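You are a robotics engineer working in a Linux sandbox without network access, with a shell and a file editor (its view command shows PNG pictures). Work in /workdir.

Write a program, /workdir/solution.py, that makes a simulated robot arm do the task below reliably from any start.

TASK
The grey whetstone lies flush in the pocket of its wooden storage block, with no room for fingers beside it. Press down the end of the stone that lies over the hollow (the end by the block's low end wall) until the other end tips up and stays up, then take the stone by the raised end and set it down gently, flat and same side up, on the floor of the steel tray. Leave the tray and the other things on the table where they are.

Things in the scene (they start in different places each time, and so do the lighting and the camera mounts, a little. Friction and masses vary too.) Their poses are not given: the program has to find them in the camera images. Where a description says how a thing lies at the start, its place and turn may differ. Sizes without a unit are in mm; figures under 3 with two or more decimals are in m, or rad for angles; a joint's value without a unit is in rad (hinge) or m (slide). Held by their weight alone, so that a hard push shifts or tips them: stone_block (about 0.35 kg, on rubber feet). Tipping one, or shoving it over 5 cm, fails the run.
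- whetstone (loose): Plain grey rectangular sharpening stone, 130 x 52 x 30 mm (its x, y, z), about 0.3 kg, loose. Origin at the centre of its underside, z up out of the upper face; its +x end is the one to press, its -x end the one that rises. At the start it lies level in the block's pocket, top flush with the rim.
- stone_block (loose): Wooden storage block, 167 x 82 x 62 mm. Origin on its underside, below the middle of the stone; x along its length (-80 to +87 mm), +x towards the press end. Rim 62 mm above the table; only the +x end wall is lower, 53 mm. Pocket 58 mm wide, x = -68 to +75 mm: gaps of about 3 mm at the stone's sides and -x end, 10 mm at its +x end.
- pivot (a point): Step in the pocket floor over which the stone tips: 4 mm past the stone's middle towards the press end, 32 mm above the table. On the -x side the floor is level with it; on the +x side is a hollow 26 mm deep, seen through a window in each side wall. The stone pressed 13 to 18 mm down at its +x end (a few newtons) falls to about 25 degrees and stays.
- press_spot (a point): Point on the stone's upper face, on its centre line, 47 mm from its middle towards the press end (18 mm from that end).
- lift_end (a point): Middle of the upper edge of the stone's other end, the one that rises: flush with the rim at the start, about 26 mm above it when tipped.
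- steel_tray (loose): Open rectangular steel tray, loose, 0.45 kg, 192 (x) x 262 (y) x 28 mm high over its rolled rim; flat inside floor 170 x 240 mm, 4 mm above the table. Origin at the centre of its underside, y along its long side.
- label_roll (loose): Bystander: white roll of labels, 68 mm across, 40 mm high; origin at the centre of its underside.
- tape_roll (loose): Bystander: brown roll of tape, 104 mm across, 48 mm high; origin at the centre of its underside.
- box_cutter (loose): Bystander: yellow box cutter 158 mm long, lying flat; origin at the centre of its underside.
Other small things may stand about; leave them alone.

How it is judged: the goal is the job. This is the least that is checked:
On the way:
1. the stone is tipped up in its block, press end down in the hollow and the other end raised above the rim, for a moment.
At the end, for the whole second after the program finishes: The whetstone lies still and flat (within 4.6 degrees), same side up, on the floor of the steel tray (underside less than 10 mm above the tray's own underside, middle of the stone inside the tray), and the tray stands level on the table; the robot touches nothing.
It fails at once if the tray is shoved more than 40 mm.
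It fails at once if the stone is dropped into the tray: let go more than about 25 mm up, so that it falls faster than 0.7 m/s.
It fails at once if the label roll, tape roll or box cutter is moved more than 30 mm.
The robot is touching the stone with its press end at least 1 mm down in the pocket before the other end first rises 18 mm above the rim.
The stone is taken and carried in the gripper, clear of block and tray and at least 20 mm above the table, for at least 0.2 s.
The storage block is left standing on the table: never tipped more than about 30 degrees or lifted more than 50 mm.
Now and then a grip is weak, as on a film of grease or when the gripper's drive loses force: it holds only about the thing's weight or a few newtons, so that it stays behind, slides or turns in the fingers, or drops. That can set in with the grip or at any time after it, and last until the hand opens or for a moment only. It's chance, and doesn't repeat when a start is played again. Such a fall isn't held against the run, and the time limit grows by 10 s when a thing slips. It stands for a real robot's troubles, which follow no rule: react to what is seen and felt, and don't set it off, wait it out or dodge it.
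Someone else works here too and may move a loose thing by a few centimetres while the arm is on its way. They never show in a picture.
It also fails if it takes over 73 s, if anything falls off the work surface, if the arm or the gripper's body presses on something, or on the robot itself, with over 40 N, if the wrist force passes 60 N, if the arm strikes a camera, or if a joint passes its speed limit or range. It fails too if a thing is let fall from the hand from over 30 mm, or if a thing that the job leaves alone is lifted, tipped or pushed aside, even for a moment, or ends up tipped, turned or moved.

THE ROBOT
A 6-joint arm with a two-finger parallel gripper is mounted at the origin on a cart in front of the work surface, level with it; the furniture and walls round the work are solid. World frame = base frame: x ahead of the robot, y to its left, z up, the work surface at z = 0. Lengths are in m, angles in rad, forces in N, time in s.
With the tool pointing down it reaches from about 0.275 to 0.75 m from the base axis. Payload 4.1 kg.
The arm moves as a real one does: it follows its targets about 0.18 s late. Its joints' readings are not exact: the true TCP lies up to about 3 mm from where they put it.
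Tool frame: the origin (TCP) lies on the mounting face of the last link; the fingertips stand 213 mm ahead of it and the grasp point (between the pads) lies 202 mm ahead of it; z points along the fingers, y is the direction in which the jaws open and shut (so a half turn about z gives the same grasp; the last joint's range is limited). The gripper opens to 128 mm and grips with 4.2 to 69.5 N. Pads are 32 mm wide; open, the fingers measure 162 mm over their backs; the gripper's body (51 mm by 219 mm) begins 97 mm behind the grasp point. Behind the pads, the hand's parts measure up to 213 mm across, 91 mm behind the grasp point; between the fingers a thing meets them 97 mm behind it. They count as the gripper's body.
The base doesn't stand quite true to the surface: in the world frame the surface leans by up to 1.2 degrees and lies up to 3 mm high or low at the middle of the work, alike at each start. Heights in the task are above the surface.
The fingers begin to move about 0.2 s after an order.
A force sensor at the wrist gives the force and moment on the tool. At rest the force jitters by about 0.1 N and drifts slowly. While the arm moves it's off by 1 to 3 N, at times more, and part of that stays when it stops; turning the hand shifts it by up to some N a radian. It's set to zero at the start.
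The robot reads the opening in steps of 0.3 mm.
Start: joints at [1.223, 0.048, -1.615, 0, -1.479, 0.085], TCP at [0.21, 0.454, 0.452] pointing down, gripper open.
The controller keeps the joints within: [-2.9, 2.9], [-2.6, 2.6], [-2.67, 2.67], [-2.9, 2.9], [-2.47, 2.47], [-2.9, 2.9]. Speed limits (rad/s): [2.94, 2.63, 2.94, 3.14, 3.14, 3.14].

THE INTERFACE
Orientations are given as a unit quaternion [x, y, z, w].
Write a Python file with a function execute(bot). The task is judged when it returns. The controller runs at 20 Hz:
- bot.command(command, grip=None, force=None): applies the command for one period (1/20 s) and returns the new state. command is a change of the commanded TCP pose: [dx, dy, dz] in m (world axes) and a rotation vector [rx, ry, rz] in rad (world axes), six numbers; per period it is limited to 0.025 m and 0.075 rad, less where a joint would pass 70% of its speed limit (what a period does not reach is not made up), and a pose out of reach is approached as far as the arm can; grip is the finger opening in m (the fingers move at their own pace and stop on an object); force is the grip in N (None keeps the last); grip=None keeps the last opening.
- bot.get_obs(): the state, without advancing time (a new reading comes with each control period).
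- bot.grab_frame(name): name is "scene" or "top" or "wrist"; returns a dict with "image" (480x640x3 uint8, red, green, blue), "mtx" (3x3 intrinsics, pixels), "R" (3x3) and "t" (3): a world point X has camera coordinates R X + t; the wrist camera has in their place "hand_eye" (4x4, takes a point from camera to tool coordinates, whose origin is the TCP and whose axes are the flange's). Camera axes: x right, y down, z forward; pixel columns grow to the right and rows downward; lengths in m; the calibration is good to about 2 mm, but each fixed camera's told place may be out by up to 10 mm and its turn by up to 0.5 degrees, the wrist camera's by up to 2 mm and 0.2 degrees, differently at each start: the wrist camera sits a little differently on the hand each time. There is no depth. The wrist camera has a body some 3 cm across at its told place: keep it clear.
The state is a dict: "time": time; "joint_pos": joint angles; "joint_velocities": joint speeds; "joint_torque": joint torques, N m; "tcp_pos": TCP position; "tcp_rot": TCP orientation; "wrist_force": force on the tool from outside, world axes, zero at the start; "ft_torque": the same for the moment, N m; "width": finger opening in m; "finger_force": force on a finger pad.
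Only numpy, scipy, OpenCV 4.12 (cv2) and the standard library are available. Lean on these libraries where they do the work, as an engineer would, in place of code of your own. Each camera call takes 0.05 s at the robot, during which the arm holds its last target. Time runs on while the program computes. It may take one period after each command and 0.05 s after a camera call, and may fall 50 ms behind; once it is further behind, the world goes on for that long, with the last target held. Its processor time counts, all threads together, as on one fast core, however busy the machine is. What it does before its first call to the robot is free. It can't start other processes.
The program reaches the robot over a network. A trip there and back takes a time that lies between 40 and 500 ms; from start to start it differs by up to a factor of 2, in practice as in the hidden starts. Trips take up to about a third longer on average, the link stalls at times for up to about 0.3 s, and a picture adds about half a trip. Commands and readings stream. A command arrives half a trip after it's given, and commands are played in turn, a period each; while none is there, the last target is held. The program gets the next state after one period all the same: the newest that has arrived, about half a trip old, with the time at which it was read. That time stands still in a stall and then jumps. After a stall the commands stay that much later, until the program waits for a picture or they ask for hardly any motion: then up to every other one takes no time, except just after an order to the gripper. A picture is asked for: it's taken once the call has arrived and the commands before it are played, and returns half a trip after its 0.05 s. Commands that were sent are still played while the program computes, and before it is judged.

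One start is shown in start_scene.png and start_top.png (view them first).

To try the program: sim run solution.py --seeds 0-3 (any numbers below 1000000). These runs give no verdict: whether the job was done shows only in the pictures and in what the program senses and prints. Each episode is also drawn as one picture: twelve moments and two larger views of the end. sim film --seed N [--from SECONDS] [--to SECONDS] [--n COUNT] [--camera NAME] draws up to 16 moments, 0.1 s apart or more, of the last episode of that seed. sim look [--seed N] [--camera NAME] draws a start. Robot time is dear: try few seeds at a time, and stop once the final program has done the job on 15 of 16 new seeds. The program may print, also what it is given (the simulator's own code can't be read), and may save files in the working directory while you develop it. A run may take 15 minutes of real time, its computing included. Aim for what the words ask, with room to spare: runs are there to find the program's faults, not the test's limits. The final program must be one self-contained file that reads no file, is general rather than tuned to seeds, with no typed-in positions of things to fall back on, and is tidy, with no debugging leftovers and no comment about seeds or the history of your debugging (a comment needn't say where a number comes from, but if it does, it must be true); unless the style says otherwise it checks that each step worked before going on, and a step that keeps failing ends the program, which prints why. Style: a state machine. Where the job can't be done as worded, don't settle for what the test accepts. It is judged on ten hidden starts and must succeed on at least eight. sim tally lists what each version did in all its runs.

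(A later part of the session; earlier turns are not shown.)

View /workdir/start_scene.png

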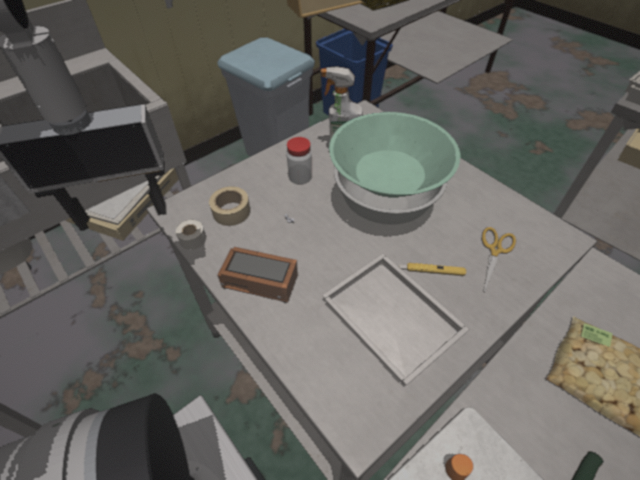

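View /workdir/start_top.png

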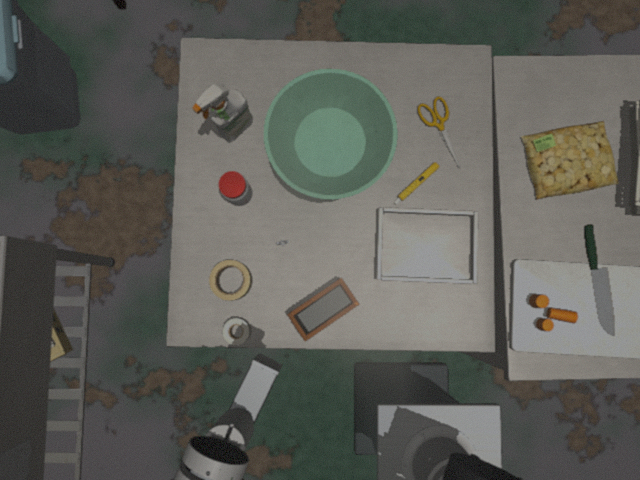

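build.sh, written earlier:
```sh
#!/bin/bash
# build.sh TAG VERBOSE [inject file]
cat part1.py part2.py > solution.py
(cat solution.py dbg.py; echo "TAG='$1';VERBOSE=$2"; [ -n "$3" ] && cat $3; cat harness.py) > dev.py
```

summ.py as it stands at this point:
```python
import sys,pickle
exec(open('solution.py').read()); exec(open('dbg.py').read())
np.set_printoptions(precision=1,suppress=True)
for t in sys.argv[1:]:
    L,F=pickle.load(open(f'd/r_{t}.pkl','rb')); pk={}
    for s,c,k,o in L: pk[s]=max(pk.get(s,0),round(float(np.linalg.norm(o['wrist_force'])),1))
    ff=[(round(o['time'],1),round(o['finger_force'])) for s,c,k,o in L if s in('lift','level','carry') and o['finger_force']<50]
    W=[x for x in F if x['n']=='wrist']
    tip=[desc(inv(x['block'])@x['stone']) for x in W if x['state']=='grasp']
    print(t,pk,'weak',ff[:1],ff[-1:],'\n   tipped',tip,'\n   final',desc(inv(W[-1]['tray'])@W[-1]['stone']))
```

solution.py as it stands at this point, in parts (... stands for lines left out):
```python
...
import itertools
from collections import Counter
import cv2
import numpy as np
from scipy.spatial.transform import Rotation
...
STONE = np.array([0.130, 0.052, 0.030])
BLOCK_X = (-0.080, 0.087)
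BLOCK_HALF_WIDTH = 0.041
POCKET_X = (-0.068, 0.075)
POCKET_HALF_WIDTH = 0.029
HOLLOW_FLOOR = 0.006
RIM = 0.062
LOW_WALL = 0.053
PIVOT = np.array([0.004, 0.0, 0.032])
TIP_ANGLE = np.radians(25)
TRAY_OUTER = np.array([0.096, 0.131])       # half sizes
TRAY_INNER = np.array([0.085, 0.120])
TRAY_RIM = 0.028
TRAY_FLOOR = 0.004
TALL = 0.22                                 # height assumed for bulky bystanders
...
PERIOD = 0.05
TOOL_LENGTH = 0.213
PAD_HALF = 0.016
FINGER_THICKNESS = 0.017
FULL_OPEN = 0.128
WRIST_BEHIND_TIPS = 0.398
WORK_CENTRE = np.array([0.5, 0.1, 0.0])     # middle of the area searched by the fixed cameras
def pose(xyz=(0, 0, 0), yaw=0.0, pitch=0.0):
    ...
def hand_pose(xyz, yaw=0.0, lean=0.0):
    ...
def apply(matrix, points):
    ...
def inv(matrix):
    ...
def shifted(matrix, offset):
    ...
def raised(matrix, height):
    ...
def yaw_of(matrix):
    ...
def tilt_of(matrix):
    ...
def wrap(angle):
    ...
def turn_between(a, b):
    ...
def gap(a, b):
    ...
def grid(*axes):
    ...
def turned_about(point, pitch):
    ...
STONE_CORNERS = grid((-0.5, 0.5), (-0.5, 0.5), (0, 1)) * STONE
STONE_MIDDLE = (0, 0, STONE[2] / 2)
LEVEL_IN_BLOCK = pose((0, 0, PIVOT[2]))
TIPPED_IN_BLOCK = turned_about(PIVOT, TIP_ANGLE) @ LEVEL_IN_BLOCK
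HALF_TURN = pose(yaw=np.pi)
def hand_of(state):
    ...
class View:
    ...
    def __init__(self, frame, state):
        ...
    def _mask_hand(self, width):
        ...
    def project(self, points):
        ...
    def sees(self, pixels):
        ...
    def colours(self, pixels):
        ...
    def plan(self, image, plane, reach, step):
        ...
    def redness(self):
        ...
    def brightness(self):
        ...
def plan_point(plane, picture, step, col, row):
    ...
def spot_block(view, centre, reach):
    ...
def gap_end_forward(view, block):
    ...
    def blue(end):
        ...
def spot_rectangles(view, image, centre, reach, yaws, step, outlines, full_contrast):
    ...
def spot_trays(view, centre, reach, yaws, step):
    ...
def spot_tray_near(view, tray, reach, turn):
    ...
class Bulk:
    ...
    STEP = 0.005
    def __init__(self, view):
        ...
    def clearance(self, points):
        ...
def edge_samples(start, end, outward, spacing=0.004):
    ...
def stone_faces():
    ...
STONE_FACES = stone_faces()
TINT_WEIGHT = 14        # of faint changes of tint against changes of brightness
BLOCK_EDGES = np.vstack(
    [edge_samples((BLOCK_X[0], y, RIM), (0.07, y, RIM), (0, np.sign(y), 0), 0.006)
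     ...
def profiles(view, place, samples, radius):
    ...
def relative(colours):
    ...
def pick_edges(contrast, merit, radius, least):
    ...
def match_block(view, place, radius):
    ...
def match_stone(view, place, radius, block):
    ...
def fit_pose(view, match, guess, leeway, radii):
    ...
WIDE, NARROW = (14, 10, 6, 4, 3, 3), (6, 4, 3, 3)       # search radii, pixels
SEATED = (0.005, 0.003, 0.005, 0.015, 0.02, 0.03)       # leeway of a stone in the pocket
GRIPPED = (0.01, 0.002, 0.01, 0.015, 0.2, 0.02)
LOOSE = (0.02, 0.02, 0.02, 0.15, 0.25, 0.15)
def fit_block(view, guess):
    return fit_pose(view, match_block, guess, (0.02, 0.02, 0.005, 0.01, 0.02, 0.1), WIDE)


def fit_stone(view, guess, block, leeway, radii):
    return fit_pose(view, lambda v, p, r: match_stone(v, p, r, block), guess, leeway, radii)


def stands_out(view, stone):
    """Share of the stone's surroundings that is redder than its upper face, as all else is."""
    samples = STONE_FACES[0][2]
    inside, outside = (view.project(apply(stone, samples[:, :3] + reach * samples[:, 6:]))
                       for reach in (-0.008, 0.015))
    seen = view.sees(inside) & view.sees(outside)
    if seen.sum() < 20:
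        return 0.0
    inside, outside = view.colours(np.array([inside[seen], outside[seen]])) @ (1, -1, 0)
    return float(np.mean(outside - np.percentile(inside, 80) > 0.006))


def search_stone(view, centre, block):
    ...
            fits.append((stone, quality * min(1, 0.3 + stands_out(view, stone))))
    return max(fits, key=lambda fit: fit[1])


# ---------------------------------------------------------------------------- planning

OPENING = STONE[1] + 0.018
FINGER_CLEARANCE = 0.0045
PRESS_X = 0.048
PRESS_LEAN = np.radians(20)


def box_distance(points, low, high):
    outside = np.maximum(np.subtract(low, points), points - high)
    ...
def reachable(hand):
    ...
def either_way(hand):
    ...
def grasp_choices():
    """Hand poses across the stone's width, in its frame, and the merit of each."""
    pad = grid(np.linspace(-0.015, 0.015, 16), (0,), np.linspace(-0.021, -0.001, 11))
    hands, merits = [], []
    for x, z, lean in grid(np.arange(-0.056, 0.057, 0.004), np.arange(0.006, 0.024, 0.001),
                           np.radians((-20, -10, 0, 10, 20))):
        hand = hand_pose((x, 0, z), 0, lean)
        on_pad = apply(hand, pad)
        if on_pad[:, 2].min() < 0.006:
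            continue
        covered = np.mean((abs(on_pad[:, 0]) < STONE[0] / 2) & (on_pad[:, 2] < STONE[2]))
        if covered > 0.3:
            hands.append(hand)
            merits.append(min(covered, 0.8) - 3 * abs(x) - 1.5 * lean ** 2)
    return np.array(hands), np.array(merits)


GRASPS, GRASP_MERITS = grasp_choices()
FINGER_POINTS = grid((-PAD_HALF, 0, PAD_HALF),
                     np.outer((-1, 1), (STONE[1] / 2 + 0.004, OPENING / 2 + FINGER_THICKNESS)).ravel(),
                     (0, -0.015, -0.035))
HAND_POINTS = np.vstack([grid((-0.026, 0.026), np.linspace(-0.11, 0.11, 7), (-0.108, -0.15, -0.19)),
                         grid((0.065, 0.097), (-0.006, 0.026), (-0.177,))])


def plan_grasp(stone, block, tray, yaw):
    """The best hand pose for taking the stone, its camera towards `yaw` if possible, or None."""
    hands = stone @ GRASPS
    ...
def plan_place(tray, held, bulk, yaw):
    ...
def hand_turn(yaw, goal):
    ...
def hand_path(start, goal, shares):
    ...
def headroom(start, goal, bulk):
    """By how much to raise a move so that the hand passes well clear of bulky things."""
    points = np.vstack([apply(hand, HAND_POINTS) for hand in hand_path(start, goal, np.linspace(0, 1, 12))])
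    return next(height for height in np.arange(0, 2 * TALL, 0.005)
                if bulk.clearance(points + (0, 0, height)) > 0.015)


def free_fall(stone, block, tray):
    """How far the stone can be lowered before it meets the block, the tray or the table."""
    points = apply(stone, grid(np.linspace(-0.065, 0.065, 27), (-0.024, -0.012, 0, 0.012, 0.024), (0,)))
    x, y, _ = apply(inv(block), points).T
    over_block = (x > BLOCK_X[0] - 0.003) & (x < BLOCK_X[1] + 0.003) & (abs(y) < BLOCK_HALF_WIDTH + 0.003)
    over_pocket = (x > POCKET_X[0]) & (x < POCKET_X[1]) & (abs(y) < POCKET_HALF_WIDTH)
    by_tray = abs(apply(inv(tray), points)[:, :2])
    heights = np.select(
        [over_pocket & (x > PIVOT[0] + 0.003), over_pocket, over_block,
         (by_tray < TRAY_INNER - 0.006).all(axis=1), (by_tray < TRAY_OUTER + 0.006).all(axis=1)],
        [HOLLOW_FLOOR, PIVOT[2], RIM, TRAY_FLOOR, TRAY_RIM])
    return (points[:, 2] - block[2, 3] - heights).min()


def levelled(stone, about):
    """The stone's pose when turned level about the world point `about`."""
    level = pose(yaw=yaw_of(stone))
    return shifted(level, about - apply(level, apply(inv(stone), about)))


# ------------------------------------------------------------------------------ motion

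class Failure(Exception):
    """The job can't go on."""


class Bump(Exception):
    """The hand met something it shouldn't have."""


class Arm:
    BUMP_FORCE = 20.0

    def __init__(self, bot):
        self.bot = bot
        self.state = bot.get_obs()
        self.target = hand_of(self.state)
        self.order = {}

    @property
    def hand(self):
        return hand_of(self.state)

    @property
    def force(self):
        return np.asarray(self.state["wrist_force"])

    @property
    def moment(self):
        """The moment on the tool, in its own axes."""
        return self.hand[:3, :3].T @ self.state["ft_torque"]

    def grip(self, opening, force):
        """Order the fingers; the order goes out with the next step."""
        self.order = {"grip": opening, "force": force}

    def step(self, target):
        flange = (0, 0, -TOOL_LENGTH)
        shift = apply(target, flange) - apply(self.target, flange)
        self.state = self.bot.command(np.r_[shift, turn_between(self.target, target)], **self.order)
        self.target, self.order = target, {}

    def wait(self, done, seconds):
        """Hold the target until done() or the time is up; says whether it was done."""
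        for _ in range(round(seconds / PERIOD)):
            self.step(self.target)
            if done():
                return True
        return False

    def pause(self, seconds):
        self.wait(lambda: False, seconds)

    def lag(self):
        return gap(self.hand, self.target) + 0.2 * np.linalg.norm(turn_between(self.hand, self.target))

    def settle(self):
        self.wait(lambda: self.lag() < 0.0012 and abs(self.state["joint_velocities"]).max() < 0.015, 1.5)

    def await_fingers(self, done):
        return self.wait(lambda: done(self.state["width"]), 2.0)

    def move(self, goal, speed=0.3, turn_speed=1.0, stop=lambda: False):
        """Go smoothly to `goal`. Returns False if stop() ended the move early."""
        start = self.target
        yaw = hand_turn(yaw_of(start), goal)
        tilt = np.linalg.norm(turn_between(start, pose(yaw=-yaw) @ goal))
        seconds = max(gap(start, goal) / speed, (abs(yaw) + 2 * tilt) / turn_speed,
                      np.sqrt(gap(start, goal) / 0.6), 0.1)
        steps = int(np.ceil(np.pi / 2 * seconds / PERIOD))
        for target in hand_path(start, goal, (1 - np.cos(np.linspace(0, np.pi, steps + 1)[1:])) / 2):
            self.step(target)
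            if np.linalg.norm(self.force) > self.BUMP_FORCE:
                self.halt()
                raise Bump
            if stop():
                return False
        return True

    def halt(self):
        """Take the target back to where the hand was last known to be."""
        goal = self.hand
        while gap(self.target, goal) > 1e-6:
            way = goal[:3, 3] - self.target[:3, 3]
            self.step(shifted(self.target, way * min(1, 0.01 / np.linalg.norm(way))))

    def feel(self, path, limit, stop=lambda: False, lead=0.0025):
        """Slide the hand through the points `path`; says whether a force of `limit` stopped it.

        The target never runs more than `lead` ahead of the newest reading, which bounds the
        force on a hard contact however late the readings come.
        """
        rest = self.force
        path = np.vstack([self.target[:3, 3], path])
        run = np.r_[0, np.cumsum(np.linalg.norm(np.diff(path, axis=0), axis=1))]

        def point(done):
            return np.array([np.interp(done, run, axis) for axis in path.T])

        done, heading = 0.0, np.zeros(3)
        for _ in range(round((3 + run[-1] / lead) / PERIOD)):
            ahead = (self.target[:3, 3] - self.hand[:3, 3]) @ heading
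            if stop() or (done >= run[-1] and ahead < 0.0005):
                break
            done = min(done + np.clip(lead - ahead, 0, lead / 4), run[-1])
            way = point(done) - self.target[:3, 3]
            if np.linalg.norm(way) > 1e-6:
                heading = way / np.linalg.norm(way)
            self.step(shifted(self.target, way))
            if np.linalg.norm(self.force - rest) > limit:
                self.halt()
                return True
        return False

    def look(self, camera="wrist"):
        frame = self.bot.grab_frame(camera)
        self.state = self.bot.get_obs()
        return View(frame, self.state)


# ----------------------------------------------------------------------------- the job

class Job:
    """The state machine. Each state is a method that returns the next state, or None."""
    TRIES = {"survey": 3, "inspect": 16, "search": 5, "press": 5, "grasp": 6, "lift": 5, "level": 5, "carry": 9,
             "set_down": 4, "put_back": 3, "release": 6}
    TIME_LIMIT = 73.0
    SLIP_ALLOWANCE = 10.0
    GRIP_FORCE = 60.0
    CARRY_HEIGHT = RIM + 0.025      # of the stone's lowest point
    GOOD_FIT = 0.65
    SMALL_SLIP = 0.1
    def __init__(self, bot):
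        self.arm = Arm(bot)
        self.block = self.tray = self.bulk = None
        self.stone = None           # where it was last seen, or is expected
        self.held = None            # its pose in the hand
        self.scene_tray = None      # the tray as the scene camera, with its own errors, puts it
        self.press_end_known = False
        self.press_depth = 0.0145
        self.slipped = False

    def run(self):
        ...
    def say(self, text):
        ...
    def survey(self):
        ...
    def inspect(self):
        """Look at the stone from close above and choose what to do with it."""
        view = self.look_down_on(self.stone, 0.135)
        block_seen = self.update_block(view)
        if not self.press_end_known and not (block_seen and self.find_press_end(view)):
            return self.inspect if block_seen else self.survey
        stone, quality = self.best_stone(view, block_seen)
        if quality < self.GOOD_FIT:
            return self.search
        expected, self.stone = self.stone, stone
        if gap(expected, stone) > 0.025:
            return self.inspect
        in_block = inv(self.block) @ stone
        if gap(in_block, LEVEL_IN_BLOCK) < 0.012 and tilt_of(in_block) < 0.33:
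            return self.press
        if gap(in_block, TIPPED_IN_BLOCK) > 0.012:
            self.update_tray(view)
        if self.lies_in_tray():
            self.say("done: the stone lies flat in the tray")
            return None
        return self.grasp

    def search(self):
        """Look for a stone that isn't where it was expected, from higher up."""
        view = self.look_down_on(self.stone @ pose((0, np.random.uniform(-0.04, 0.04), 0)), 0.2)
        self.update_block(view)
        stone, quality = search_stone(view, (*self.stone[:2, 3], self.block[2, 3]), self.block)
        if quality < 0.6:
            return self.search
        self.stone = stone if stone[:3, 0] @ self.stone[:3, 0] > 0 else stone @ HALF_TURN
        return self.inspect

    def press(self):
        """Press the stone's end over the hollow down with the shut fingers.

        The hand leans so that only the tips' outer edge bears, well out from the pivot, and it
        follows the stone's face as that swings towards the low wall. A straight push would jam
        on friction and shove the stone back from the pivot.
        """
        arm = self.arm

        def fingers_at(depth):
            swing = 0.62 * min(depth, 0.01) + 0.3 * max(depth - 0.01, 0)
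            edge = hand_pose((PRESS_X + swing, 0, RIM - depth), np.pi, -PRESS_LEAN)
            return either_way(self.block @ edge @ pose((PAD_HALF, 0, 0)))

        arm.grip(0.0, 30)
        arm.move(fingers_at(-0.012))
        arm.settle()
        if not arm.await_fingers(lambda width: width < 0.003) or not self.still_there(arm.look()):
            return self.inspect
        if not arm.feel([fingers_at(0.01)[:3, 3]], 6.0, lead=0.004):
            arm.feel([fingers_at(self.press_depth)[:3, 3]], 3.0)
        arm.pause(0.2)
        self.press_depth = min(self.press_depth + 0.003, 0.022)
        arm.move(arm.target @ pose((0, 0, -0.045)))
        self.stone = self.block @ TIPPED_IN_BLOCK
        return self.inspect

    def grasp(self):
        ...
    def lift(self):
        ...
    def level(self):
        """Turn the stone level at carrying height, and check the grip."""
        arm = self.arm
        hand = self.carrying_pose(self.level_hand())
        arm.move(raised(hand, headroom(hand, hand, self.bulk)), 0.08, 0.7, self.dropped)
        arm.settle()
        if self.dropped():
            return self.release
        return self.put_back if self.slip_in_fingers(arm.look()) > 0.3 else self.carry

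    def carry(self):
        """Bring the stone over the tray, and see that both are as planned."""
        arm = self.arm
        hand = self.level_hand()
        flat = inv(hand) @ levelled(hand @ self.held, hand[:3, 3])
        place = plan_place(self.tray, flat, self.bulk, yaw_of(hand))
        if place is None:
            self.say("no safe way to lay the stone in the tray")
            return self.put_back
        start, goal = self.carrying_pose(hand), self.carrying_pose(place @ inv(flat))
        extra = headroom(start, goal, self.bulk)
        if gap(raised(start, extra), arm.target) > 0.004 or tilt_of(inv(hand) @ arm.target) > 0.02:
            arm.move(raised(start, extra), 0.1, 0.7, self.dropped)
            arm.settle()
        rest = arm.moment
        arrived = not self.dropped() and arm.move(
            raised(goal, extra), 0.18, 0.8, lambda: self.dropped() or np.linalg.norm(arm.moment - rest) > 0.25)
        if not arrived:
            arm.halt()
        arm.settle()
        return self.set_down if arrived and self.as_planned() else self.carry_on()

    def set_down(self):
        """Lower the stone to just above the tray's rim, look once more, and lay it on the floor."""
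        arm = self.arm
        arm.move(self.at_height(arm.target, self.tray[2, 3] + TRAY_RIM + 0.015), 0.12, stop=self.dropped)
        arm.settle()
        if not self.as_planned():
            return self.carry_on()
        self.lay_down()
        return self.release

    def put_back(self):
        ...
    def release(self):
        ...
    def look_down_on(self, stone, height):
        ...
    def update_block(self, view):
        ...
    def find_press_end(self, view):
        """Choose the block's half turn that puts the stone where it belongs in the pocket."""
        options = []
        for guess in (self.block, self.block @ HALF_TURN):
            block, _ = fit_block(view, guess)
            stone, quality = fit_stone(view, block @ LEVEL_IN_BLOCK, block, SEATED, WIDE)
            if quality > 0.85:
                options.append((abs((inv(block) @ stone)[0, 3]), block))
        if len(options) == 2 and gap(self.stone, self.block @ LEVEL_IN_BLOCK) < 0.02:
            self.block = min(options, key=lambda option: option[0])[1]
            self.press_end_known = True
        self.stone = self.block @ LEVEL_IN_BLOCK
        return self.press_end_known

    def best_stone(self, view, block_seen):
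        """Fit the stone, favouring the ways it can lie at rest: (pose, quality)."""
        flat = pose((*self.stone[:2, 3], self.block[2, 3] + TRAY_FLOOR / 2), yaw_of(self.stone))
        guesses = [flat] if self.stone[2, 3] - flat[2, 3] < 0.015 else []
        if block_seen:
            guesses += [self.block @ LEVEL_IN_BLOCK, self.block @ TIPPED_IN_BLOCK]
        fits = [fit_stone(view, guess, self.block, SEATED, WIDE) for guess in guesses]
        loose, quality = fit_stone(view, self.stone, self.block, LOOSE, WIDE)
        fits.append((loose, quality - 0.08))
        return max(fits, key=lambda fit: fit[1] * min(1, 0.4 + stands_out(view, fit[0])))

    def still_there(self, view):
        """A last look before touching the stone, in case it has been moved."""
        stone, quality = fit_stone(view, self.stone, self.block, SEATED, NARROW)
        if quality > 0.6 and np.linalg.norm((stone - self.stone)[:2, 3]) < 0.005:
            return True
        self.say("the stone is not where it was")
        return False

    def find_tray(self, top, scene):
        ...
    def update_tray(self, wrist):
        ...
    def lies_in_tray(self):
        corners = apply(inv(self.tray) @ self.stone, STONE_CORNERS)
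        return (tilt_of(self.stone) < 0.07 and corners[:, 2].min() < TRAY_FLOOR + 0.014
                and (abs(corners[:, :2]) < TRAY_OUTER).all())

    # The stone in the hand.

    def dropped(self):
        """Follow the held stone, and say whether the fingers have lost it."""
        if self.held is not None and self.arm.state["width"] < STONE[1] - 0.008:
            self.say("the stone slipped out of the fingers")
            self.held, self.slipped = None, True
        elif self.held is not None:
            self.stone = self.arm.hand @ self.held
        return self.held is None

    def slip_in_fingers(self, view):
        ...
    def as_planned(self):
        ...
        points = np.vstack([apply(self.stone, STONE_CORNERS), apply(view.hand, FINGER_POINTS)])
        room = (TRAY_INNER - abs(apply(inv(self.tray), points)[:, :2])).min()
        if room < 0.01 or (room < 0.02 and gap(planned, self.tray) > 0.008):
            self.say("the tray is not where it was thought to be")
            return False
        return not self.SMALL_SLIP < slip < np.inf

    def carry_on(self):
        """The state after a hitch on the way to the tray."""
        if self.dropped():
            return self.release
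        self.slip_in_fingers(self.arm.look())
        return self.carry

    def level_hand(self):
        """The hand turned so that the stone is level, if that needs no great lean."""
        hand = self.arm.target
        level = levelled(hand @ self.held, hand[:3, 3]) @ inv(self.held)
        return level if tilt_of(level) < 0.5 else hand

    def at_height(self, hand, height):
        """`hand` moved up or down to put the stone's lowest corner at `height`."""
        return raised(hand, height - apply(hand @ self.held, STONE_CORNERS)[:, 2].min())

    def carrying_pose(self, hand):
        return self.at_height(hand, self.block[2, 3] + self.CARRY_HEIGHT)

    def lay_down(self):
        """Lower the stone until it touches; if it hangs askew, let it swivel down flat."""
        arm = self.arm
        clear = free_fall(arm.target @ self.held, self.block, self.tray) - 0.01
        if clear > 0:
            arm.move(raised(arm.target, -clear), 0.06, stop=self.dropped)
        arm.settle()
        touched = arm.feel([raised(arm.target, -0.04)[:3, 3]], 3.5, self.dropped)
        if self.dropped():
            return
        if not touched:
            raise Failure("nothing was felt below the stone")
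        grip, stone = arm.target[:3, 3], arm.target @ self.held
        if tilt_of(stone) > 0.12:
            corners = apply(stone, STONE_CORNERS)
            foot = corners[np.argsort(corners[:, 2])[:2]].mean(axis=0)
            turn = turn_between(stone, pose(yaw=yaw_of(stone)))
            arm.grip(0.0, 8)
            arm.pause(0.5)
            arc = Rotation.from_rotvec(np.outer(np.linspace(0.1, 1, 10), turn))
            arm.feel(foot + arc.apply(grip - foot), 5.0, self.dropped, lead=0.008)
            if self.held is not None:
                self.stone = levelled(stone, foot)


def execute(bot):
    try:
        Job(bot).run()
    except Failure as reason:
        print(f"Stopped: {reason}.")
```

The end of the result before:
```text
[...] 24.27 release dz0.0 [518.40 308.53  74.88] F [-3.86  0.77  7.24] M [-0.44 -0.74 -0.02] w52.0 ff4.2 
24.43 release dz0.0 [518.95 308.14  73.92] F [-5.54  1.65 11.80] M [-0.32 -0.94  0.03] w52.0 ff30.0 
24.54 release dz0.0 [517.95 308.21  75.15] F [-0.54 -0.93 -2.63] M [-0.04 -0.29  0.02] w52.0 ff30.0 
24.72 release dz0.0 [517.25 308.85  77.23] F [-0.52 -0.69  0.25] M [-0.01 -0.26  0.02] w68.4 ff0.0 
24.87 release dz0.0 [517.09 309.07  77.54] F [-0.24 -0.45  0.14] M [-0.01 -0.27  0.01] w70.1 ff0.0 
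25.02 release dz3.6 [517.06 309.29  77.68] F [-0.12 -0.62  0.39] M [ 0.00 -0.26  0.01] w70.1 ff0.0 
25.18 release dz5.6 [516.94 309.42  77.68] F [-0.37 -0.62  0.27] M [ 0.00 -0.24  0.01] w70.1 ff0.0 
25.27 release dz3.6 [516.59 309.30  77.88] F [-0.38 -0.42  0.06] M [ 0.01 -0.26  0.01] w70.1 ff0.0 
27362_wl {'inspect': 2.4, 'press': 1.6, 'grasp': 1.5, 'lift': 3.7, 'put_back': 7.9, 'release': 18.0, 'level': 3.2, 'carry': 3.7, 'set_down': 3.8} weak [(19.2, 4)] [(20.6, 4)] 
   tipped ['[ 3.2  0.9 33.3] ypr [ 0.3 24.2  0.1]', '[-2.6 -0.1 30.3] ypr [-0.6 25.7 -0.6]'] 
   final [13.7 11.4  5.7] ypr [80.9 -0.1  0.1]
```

```bash
cd /workdir; cat > t8.py <<'E'
exec(open('solution.py').read()); exec(open('dbg.py').read())
import pickle,time
np.set_printoptions(suppress=True)
L,F=pickle.load(open('d/wc.pkl','rb')); F=[x for x in F if x['n']=='wrist']
I=[]
for x in F[-6:-3]:
    v=View(x['f'],x['o']); g=lambda a:cv2.cvtColor(np.clip(128+a*1500,0,255).astype(np.uint8),cv2.COLOR_GRAY2BGR)
    s,q=search_stone(v,(*x['stone'][:2,3],0),x['block']); print(desc(s),q,stands_out(v,s))
    s2,q=fit_stone(v,x['stone']@pose((-.057,0.005,.012),0,.2),x['block'],LOOSE,WIDE); print('  ',desc(s2),q,stands_out(v,s2))
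    I.append(np.hstack([draw(v,x['f']['image'],s),draw(v,x['f']['image'],s2),g(v.redness())]))
cv2.imwrite('m.png',np.vstack(I))
E
python3 t8.py
```

View /workdir/m.png

```text
[472.7 -35.7   9.6] ypr [25.3 16.6 -0.1] 0.6923076923076923 0.8809523809523809
   [637.8  72.3  21. ] ypr [-159.1   26.5    5.3] 0.4074074074074074 0.2597402597402597
[625.9  80.3  14.7] ypr [13.9 14.5 -2.7] 0.571358024691358 0.2777777777777778
   [637.2  78.8  12.3] ypr [-168.2   18.5   -5.7] 0.49333333333333335 0.38823529411764707
[625.2  80.2  18.6] ypr [13.9 16.4 -2.2] 0.5692592592592591 0.28888888888888886
   [635.6  80.5   5.6] ypr [-163.7   13.6    4.3] 0.7222222222222222 0.3111111111111111
```

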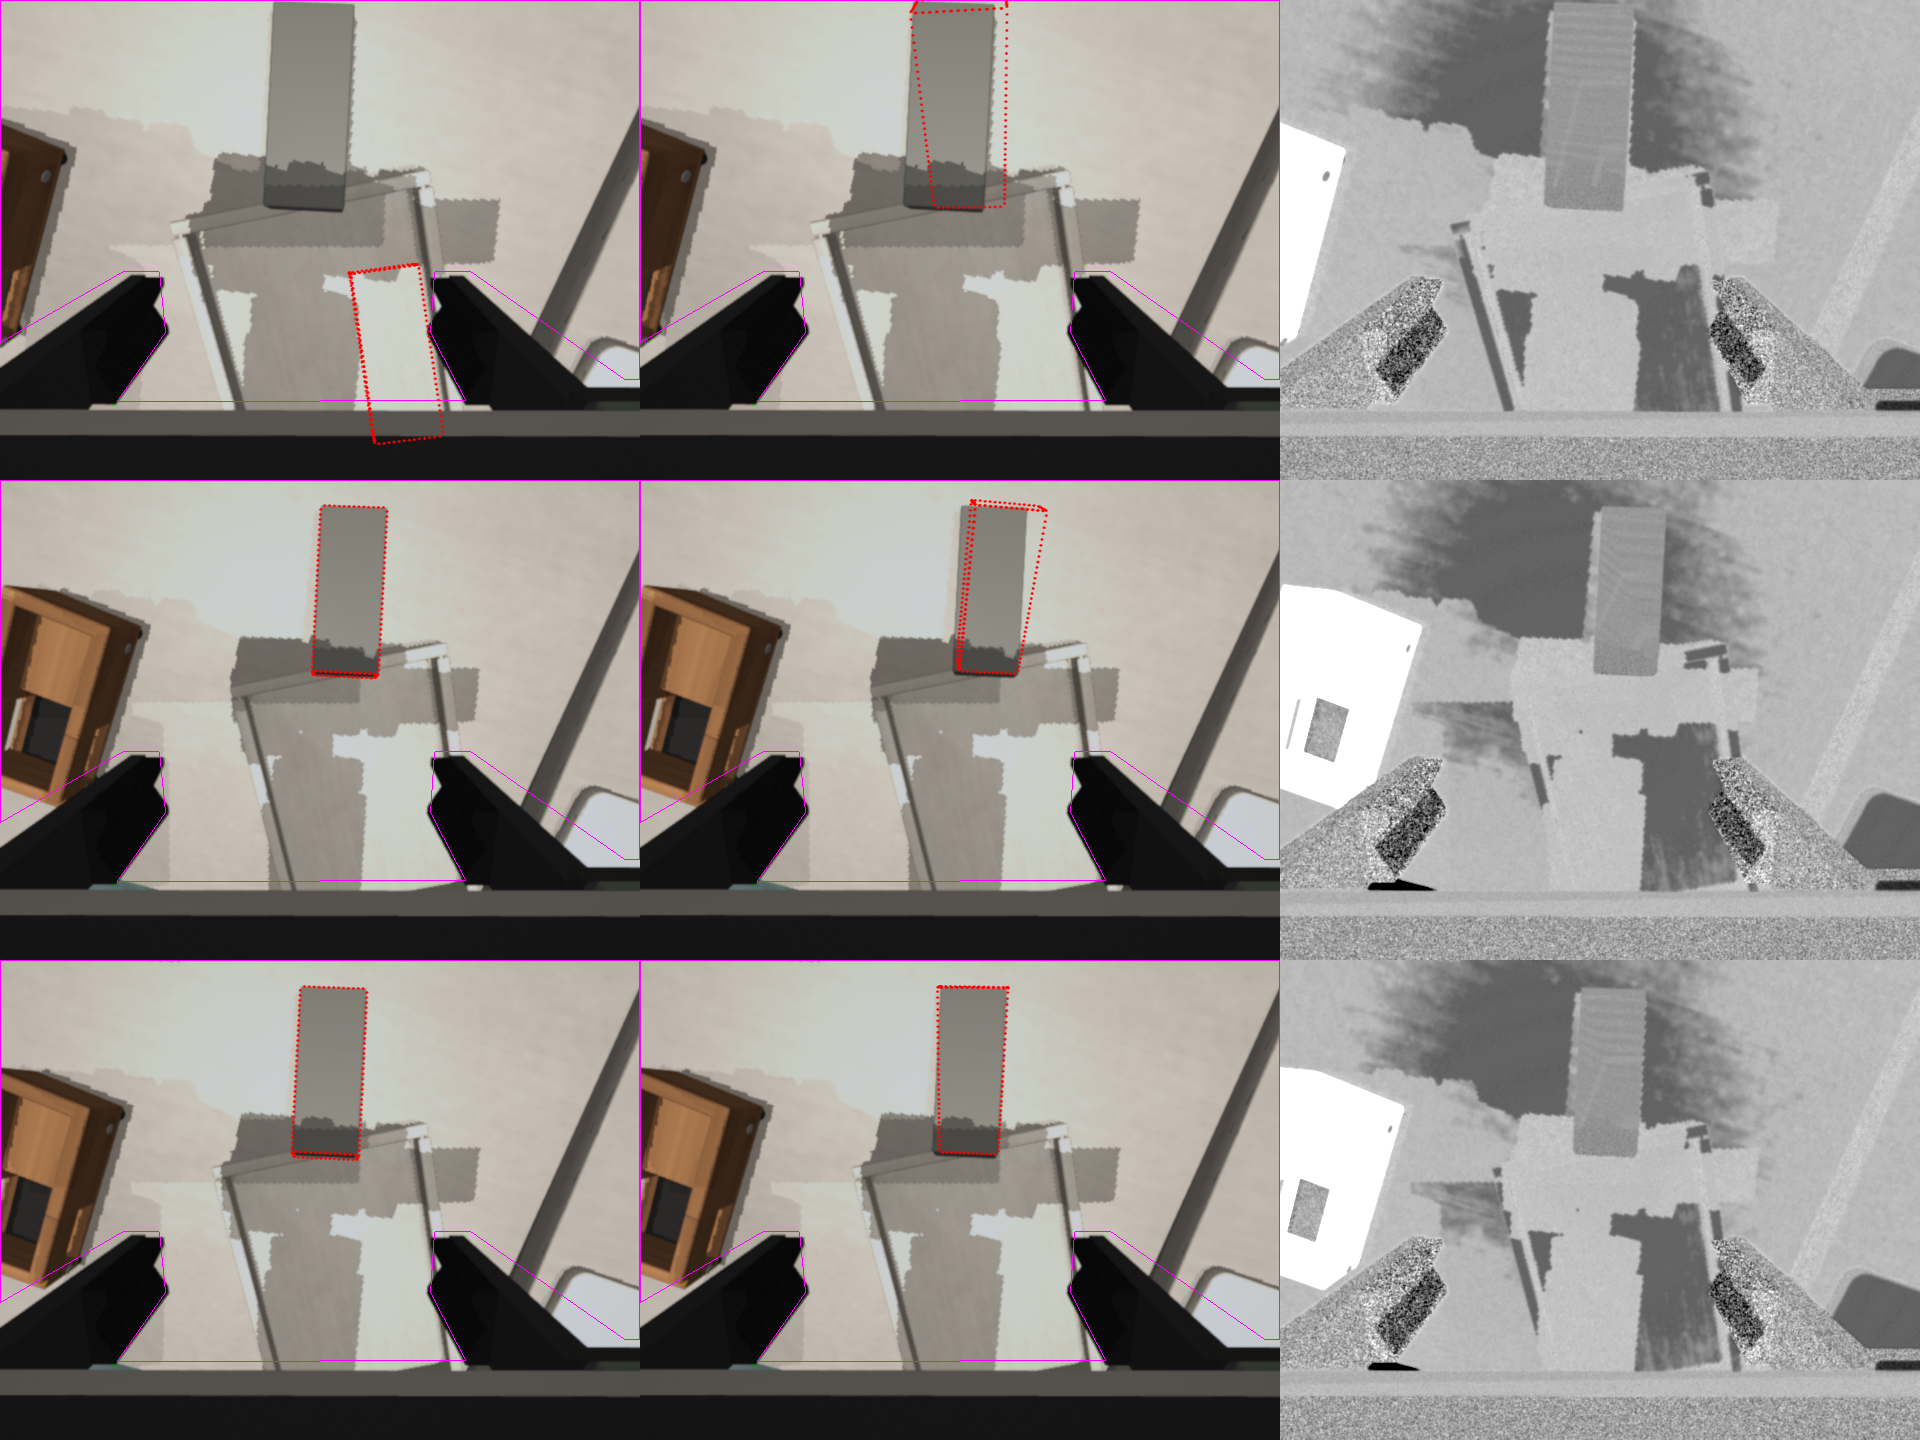

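```bash
cd /workdir; python3 - <<'E'
s=open('part1.py').read()
def rep(a,b):
    global s
    assert a in s,a
    s=s.replace(a,b)
def between(a,b,new):
    global s
    i=s.index(a); j=s.index(b,i); s=s[:i]+new+s[j:]
a=s.index('def stands_out(')
s=s[:a]+'''def face_values(view, image, stone, reach):
    """The values of `image` that are in sight, `reach` outside the rim of the stone's upper face."""
    samples = STONE_FACES[0][2]
    pixels = view.project(apply(stone, samples[:, :3] + reach * samples[:, 6:]))
    cols, rows = np.round(pixels[view.sees(pixels)]).astype(int).T
    return image[rows, cols]


def stone_likeness(view, tint):
    """Per pixel, from 0 to 1: has the stone's tint, and isn't glare, whose tint is clipped."""
    red = view.log[..., 0]
    glare = ((red - np.percentile(red[::4, ::4], 99) + 0.16) / 0.08).clip(0, 1)
    return (1.25 - abs(view.redness() - tint) / 0.02 - 1.25 * glare).clip(0, 1).astype(np.float32)


def merit_of(view, likeness, fit):
    """A fit's quality, marked down unless the face looks more like stone than what is round it."""
    stone, quality = fit
    inside, outside = (face_values(view, likeness, stone, reach) for reach in (-0.008, 0.016))
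    if min(len(inside), len(outside)) < 30:
        return 0.0
    return quality * float(np.clip(0.4 + 1.5 * (inside.mean() - outside.mean()), 0, 1))


def search_stone(view, likeness, centre, block):
    """The stone anywhere near `centre`, a point on the table: (pose, merit)."""
    outlines = (STONE[:2] / 2 - (0.003, 0.001), STONE[:2] / 2 + (0.0, 0.001))
    yaws = np.radians(np.arange(0, 180, 5))
    fits = []
    for top in (0.032, 0.055, 0.085):
        found = spot_rectangles(view, likeness, np.add(centre, (0, 0, top)), 0.15, yaws, 0.003, outlines, 0.3)
        for (_, face), pitch in itertools.product(found[:3], (0, -0.3, 0.3)):
            fit = fit_stone(view, face @ pose(pitch=pitch) @ pose((0, 0, -STONE[2])), block, LOOSE, WIDE)
            fits.append((fit[0], merit_of(view, likeness, fit)))
    return max(fits, key=lambda fit: fit[1])
'''
open('part1.py','w').write(s)

s=open('part2.py').read()
between('def free_fall(','def levelled(','''def height_above(points, block, tray):
    """The least height of `points` above what is below them: block, tray or table."""
    x, y, _ = apply(inv(block), points).T
    over_block = (x > BLOCK_X[0] - 0.003) & (x < BLOCK_X[1] + 0.003) & (abs(y) < BLOCK_HALF_WIDTH + 0.003)
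    over_pocket = (x > POCKET_X[0]) & (x < POCKET_X[1]) & (abs(y) < POCKET_HALF_WIDTH)
    by_tray = abs(apply(inv(tray), points)[:, :2])
    heights = np.select(
        [over_pocket & (x > PIVOT[0] + 0.003), over_pocket, over_block,
         (by_tray < TRAY_INNER - 0.006).all(axis=1), (by_tray < TRAY_OUTER + 0.006).all(axis=1)],
        [HOLLOW_FLOOR, PIVOT[2], RIM, TRAY_FLOOR, TRAY_RIM])
    return (points[:, 2] - block[2, 3] - heights).min()


def plan_swivel(hand, stone, block, tray):
    """Lower a stone that stands on one end and swivels in the fingers, until it nearly lies.

    Returns the fingertips' path and the stone's last pose. While the stone is steep the hand
    draws back a little faster than an arc about its foot would, so that the foot can't jam.
    """
    corners = apply(stone, STONE_CORNERS)
    foot = apply(inv(stone), corners[np.argsort(corners[:, 2])[:2]].mean(axis=0))
    rest = UNDERSIDE[abs(UNDERSIDE[:, 0] - foot[0]) > 0.045]
    turn = turn_between(stone, pose(yaw=yaw_of(stone)))
    steps = int(np.linalg.norm(turn) / 0.04) + 1
    path = [hand[:3, 3]]
    for _ in range(steps):
        leg = path[-1] - apply(stone, foot)
        step = Rotation.from_rotvec(turn / steps).apply(leg) - leg
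        step[:2] *= 1.15 if leg[2] > 0.8 * np.linalg.norm(leg[:2]) else 0.4
        swivel = pose(path[-1] + step)
        swivel[:3, :3] = Rotation.from_rotvec(turn / steps).as_matrix()
        lower = swivel @ pose(-path[-1]) @ stone
        tips = apply(hand, FINGER_POINTS) + path[-1] + step - path[0]
        if min(height_above(apply(lower, rest), block, tray), height_above(tips, block, tray) - 0.006) < 0.004:
            break
        path.append(path[-1] + step)
        stone = lower
    return path, stone


''')
rep("HAND_POINTS = ","UNDERSIDE = grid(np.linspace(-0.065, 0.065, 27), np.linspace(-0.024, 0.024, 5), (0,))\nHAND_POINTS = ")
rep("self.press_end_known = False","self.tint = None            # the stone's colour; known once its press end is")
rep("if not self.press_end_known and","if self.tint is None and")
rep("""            self.press_end_known = True
""","""            self.tint = np.median(face_values(view, view.redness(), self.block @ LEVEL_IN_BLOCK, -0.01))
""")
rep("return self.press_end_known","return self.tint is not None")
between('    def search(self)','    def press(self)','''    def search(self):
        """Look for a stone that isn't where it was expected, from higher up."""
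        around = pose(self.stone[:3, 3] * (1, 1, 0), yaw_of(self.stone))
        for offset in ((0, 0, 0), (-0.1, 0, 0), (0.1, 0, 0), (0, 0.1, 0), (0, -0.1, 0)):
            centre = around @ pose(offset)
            view = self.look_down_on(centre, 0.2)
            self.update_block(view)
            stone, merit = search_stone(view, stone_likeness(view, self.tint), centre[:3, 3], self.block)
            if merit > 0.6:
                self.stone = stone if stone[:3, 0] @ around[:3, 0] > 0 else stone @ HALF_TURN
                return self.inspect
        raise Failure("the stone can't be found lying on its broad side")

''')
between('        fits = [fit_stone(view, guess, self.block, SEATED','    def still_there','''        fits = [fit_stone(view, guess, self.block, SEATED, WIDE) for guess in guesses]
        guesses = [self.stone] + [self.block @ turned_about(PIVOT, 0.25) @ LEVEL_IN_BLOCK] * block_seen
        for guess in guesses:
            stone, quality = fit_stone(view, guess, self.block, LOOSE, WIDE)
            fits.append((stone, quality - 0.08))
        likeness = stone_likeness(view, self.tint)
        return max(((fit[0], merit_of(view, likeness, fit)) for fit in fits), key=lambda fit: fit[1])

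''')
rep("CARRY_HEIGHT = RIM + 0.025 ","CARRY_HEIGHT = RIM + 0.017 ")
rep("raised(goal, extra), 0.18, 0.8, lambda: self.dropped() or np.linalg.norm(arm.moment - rest) > 0.25)","raised(goal, extra), 0.11, 0.6, lambda: self.dropped() or np.linalg.norm(arm.moment - rest) > 0.15)")
rep("""        return self.put_back if self.slip_in_fingers(arm.look()) > 0.3 else self.carry
""","""        return self.carry_on()
""")
rep("""        arm.move(raised(hand, headroom(hand, hand, self.bulk)), 0.08, 0.7, self.dropped)
        arm.settle()
        if self.dropped():
            return self.release
""","""        arm.move(raised(hand, headroom(hand, hand, self.bulk)), 0.08, 0.7, self.dropped)
        arm.settle()
""")
between('    def carry_on(self)','    def at_height(','''    def carry_on(self):
        """Check the grip and choose the next state: a stone that has swung down is put down."""
        if self.dropped():
            return self.release
        slip = self.slip_in_fingers(self.arm.look())
        steady = slip < np.inf and tilt_of(self.stone) < 0.25 and tilt_of(self.level_hand()) < 0.5
        return self.carry if steady else self.put_back

    def level_hand(self):
        """The hand turned about its fingertips so that the stone is level."""
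        hand = self.arm.target
        return levelled(hand @ self.held, hand[:3, 3]) @ inv(self.held)

''')
rep("""        hand = self.level_hand()
        flat = inv(hand) @ levelled(hand @ self.held, hand[:3, 3])
        place = plan_place(self.tray, flat,""","""        hand = self.level_hand()
        place = plan_place(self.tray, self.held,""")
rep("place @ inv(flat)","place @ inv(self.held)")
between('    def lay_down(','def execute','''    def lay_down(self):
        """Lower the stone until it rests; if it hangs askew, let it swivel down in a loose grip."""
        arm = self.arm
        stone = arm.target @ self.held
        clear = height_above(apply(stone, UNDERSIDE), self.block, self.tray) - 0.01
        if clear > 0:
            arm.move(raised(arm.target, -clear), 0.06, stop=self.dropped)
        arm.settle()
        if tilt_of(stone) > 0.2 and not self.dropped():
            stone = arm.target @ self.held
            arm.grip(0.0, 6)
            path, self.stone = plan_swivel(arm.target, stone, self.block, self.tray)
            if arm.feel(path, 15.0, self.lost, lead=0.012):
                self.stone = stone
            arm.settle()
            arm.feel([raised(arm.target, -0.03)[:3, 3]], 4.0, self.lost)
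            self.held = None
        elif not arm.feel([raised(arm.target, -0.04)[:3, 3]], 3.5, self.dropped) and not self.dropped():
            raise Failure("nothing was felt below the stone")


''')
rep('''    def dropped(self):''','''    def lost(self):
        return self.arm.state["width"] < STONE[1] - 0.008

    def dropped(self):''')
rep('self.held is not None and self.arm.state["width"] < STONE[1] - 0.008:','self.held is not None and self.lost():')
rep('"search": 5','"search": 4')
rep("FINGER_CLEARANCE = 0.0045","FINGER_CLEARANCE = 0.0055")
rep("self.press_depth = 0.0145","self.press_depth = 0.0135")
open('part2.py','w').write(s)
E
./build.sh a 0; cat > t9.py <<'E'
exec(open('solution.py').read()); exec(open('dbg.py').read())
import pickle,time,glob
np.set_printoptions(suppress=True)
for fn in ['d/wc.pkl','d/s2.pkl','d/s15.pkl']+[f'd/r_{t}.pkl' for t in '29440_a 30297_a 30038_a 26601_a 27362_wl'.split()]:
    L,F=pickle.load(open(fn,'rb')); F=[x for x in F if x['n']=='wrist']
    v=View(F[0]['f'],F[0]['o']); tint=np.median(face_values(v,v.redness(),F[0]['block']@LEVEL_IN_BLOCK,-.01)); print(fn,tint)
    for x in [x for x in F if x['state'] in('inspect','search')][:7]:
        v=View(x['f'],x['o']); lk=stone_likeness(v,tint)
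        s,q=search_stone(v,lk,(*x['stone'][:2,3]+(.02,-.03),0),x['block'])
        j=Job.__new__(Job); j.stone=x['stone']; j.block=x['block']; j.tint=tint; s2,q2=j.best_stone(v,fit_block(v,j.block)[1]>.6)
        print('  ',x['state'],'search',desc(s),round(q,2),'in/out',[face_values(v,lk,s,r).mean().round(2) for r in(-.008,.016)],'| best',desc(s2),round(q2,2))
E
python3 t9.py 2>&1 | sed 's/np.float32//g'
```

```text
d/wc.pkl 0.015178919
   inspect search [477.9 298.2  30.4] ypr [174.1  -0.2  -0.7] 0.94 in/out [(1.0), (0.01)] | best [477.5 297.9  30.6] ypr [174.2  -1.2   0. ] 0.89
   inspect search [473.5 298.6  31.6] ypr [174.   21.8  -0.3] 0.98 in/out [(0.91), (0.0)] | best [473.7 298.5  32.3] ypr [174.   22.1  -0.1] 0.97
   inspect search [622.7  78.2  14. ] ypr [14.5 19.6 -5.7] 0.8 in/out [(0.99), (0.0)] | best [577.4  64.3  -8.3] ypr [-158.2    5.3    1.2] 0.2
   search search [625.9  80.3  14.7] ypr [13.9 14.5 -2.7] 0.99 in/out [(0.99), (0.01)] | best [577.6  64.6  -1.5] ypr [-163.4   -0.1    0.2] 0.49
   search search [625.2  80.2  18.6] ypr [13.9 16.4 -2.2] 0.97 in/out [(0.99), (0.0)] | best [578.2  65.   -1.8] ypr [-163.7   -0.     0.2] 0.42
   search search [625.3  80.2  18.2] ypr [13.9 16.2 -2.2] 0.97 in/out [(0.99), (0.0)] | best [584.6  65.3  13.9] ypr [-162.7   13.2    7.1] 0.42
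   search search [625.8  80.3  15.3] ypr [13.8 14.8 -2.5] 1.0 in/out [(0.99), (0.0)] | best [580.   70.4   7.9] ypr [-166.2   17.2    0.1] 0.44
d/s2.pkl -0.013228893
   inspect search [522.4 337.   31.6] ypr [128.2  -2.   -0.4] 1.0 in/out [(0.98), (0.0)] | best [522.5 336.6  32.1] ypr [128.3  -0.9  -0.1] 1.0
   inspect search [522.2 337.   31.8] ypr [128.2  25.3  -0.3] 0.83 in/out [(0.99), (0.01)] | best [522.2 337.   31.9] ypr [128.2  25.2  -0.3] 0.82
   search search [521.6 336.7  29.3] ypr [128.8  25.    0.6] 0.95 in/out [(1.0), (0.01)] | best [521.8 336.9  29.8] ypr [128.8  25.1   0.1] 0.94
   inspect search [522.2 337.   31.6] ypr [128.3  25.3  -0.6] 0.85 in/out [(0.99), (0.01)] | best [522.  336.9  31.5] ypr [128.3  25.2  -0.3] 0.83
   inspect search [493.8  59.4   2.8] ypr [124.5  -1.7   0.1] 0.96 in/out [(0.98), (0.0)] | best [494.3  59.2   3.5] ypr [124.4  -0.5  -0.5] 0.84
   inspect search [493.8  59.5   2.3] ypr [124.6  -2.7   0.4] 0.97 in/out [(0.98), (0.0)] | best [494.4  59.3   3.2] ypr [124.5  -1.3  -0.4] 0.84
   search search [494.2  60.    1.8] ypr [124.5  -1.4  -0.2] 0.98 in/out [(0.99), (0.0)] | best [494.8  59.9   2.6] ypr [124.5  -0.6  -0.8] 0.9
d/s15.pkl -0.00784564
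   inspect search [413.9 405.6  34.1] ypr [122.8   1.2   0.4] 1.0 in/out [(0.99), (0.04)] | best [414.  405.7  34.1] ypr [122.8   1.1   0.1] 1.0
   inspect search [413.9 411.6  34. ] ypr [122.9  23.3   0.6] 0.95 in/out [(0.92), (0.0)] | best [414.6 410.9  35. ] ypr [122.9  22.3   0.2] 0.96
   inspect search [491.3  46.5   1.7] ypr [139.7  -1.   -0.5] 0.82 in/out [(0.95), (0.12)] | best [491.4  46.1   2.5] ypr [139.8  -0.1  -0. ] 0.73
d/r_29440_a.pkl -0.012995243
   inspect search [476.2 267.   32.5] ypr [10.4  2.6  0.4] 0.93 in/out [(0.93), (0.01)] | best [476.5 266.8  32.8] ypr [-169.6   -1.9    0. ] 0.93
   inspect search [472.5 266.5  32.4] ypr [  9.6 -22.3   0.9] 0.94 in/out [(0.98), (0.02)] | best [472.7 266.4  32.9] ypr [-170.3   22.5   -0.6] 0.94
   inspect search [553.8  42.1   4.4] ypr [129.9  -0.   -0.7] 0.92 in/out [(0.92), (0.09)] | best [553.5  41.9   4.3] ypr [129.9  -0.1  -0. ] 0.92
d/r_30297_a.pkl -0.008512497
   inspect search [458.9 249.2  30.2] ypr [127.3  -2.6   0.3] 0.99 in/out [(0.98), (0.01)] | best [459.1 249.   30.5] ypr [127.3  -1.7   0.2] 0.99
   inspect search [457.2 251.5  29.7] ypr [127.6  22.    0.4] 0.97 in/out [(0.99), (0.0)] | best [457.3 251.4  30.3] ypr [127.6  22.3   0.3] 0.97
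   inspect search [552.3 -24.2   2.5] ypr [164.1  -0.3   0. ] 1.0 in/out [(0.97), (0.11)] | best [552.4 -24.1   2.5] ypr [164.1  -0.1   0. ] 1.0
d/r_30038_a.pkl -0.0053215027
   inspect search [535.6 213.1  30.2] ypr [152.8  -1.8  -0.1] 0.96 in/out [(0.99), (0.03)] | best [535.7 213.   30.3] ypr [152.8  -1.5  -0.1] 0.94
   inspect search [531.5 215.1  29.2] ypr [153.1  21.9  -0.2] 0.97 in/out [(0.95), (0.0)] | best [531.7 215.   30. ] ypr [153.1  22.2  -0.2] 0.97
   inspect search [504.3   7.    1.5] ypr [175.4  -4.3  -0.6] 0.9 in/out [(0.99), (0.02)] | best [504.5   6.6   0.5] ypr [175.5  -0.3  -0. ] 0.87
d/r_26601_a.pkl -0.022625923
   inspect search [417.3 283.6  34. ] ypr [164.5  -2.    0. ] 1.0 in/out [(0.98), (0.0)] | best [417.4 283.6  34.1] ypr [164.5  -1.8   0. ] 1.0
   inspect search [415.1 284.5  33.9] ypr [164.3  21.7  -0.6] 0.91 in/out [(0.88), (0.0)] | best [415.3 284.4  34.5] ypr [164.3  22.   -0.3] 0.92
   inspect search [504.2  24.6   6.5] ypr [170.    0.2   0.2] 1.0 in/out [(0.98), (0.01)] | best [504.2  24.7   6.4] ypr [170.    0.1   0. ] 0.98
d/r_27362_wl.pkl -0.008867979
   inspect search [473.5 338.3  31.5] ypr [146.2   0.9   0.1] 0.98 in/out [(0.95), (0.0)] | best [472.8 338.8  31.1] ypr [146.3  -1.2   0. ] 0.9
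   inspect search [469.2 340.9  32.9] ypr [146.2  22.1   0.3] 0.91 in/out [(0.99), (0.0)] | best [469.4 340.9  33.1] ypr [146.2  22.2   0.2] 0.91
   inspect search [468.2 341.8  32.6] ypr [146.2  16.3   0.3] 0.99 in/out [(0.72), (0.01)] | best [468.3 341.8  32.8] ypr [146.2  16.4   0.3] 0.91
   inspect search [468.6 341.9  32.7] ypr [146.1  16.4  -0.1] 0.98 in/out [(0.87), (0.0)] | best [474.3 338.7  29.7] ypr [145.4  23.8  -0.4] 0.7
   inspect search [454.8   5.    5.3] ypr [163.4  -0.3   0.5] 0.98 in/out [(0.95), (0.05)] | best [454.9   5.2   5.2] ypr [163.4  -0.1   0. ] 0.98
```

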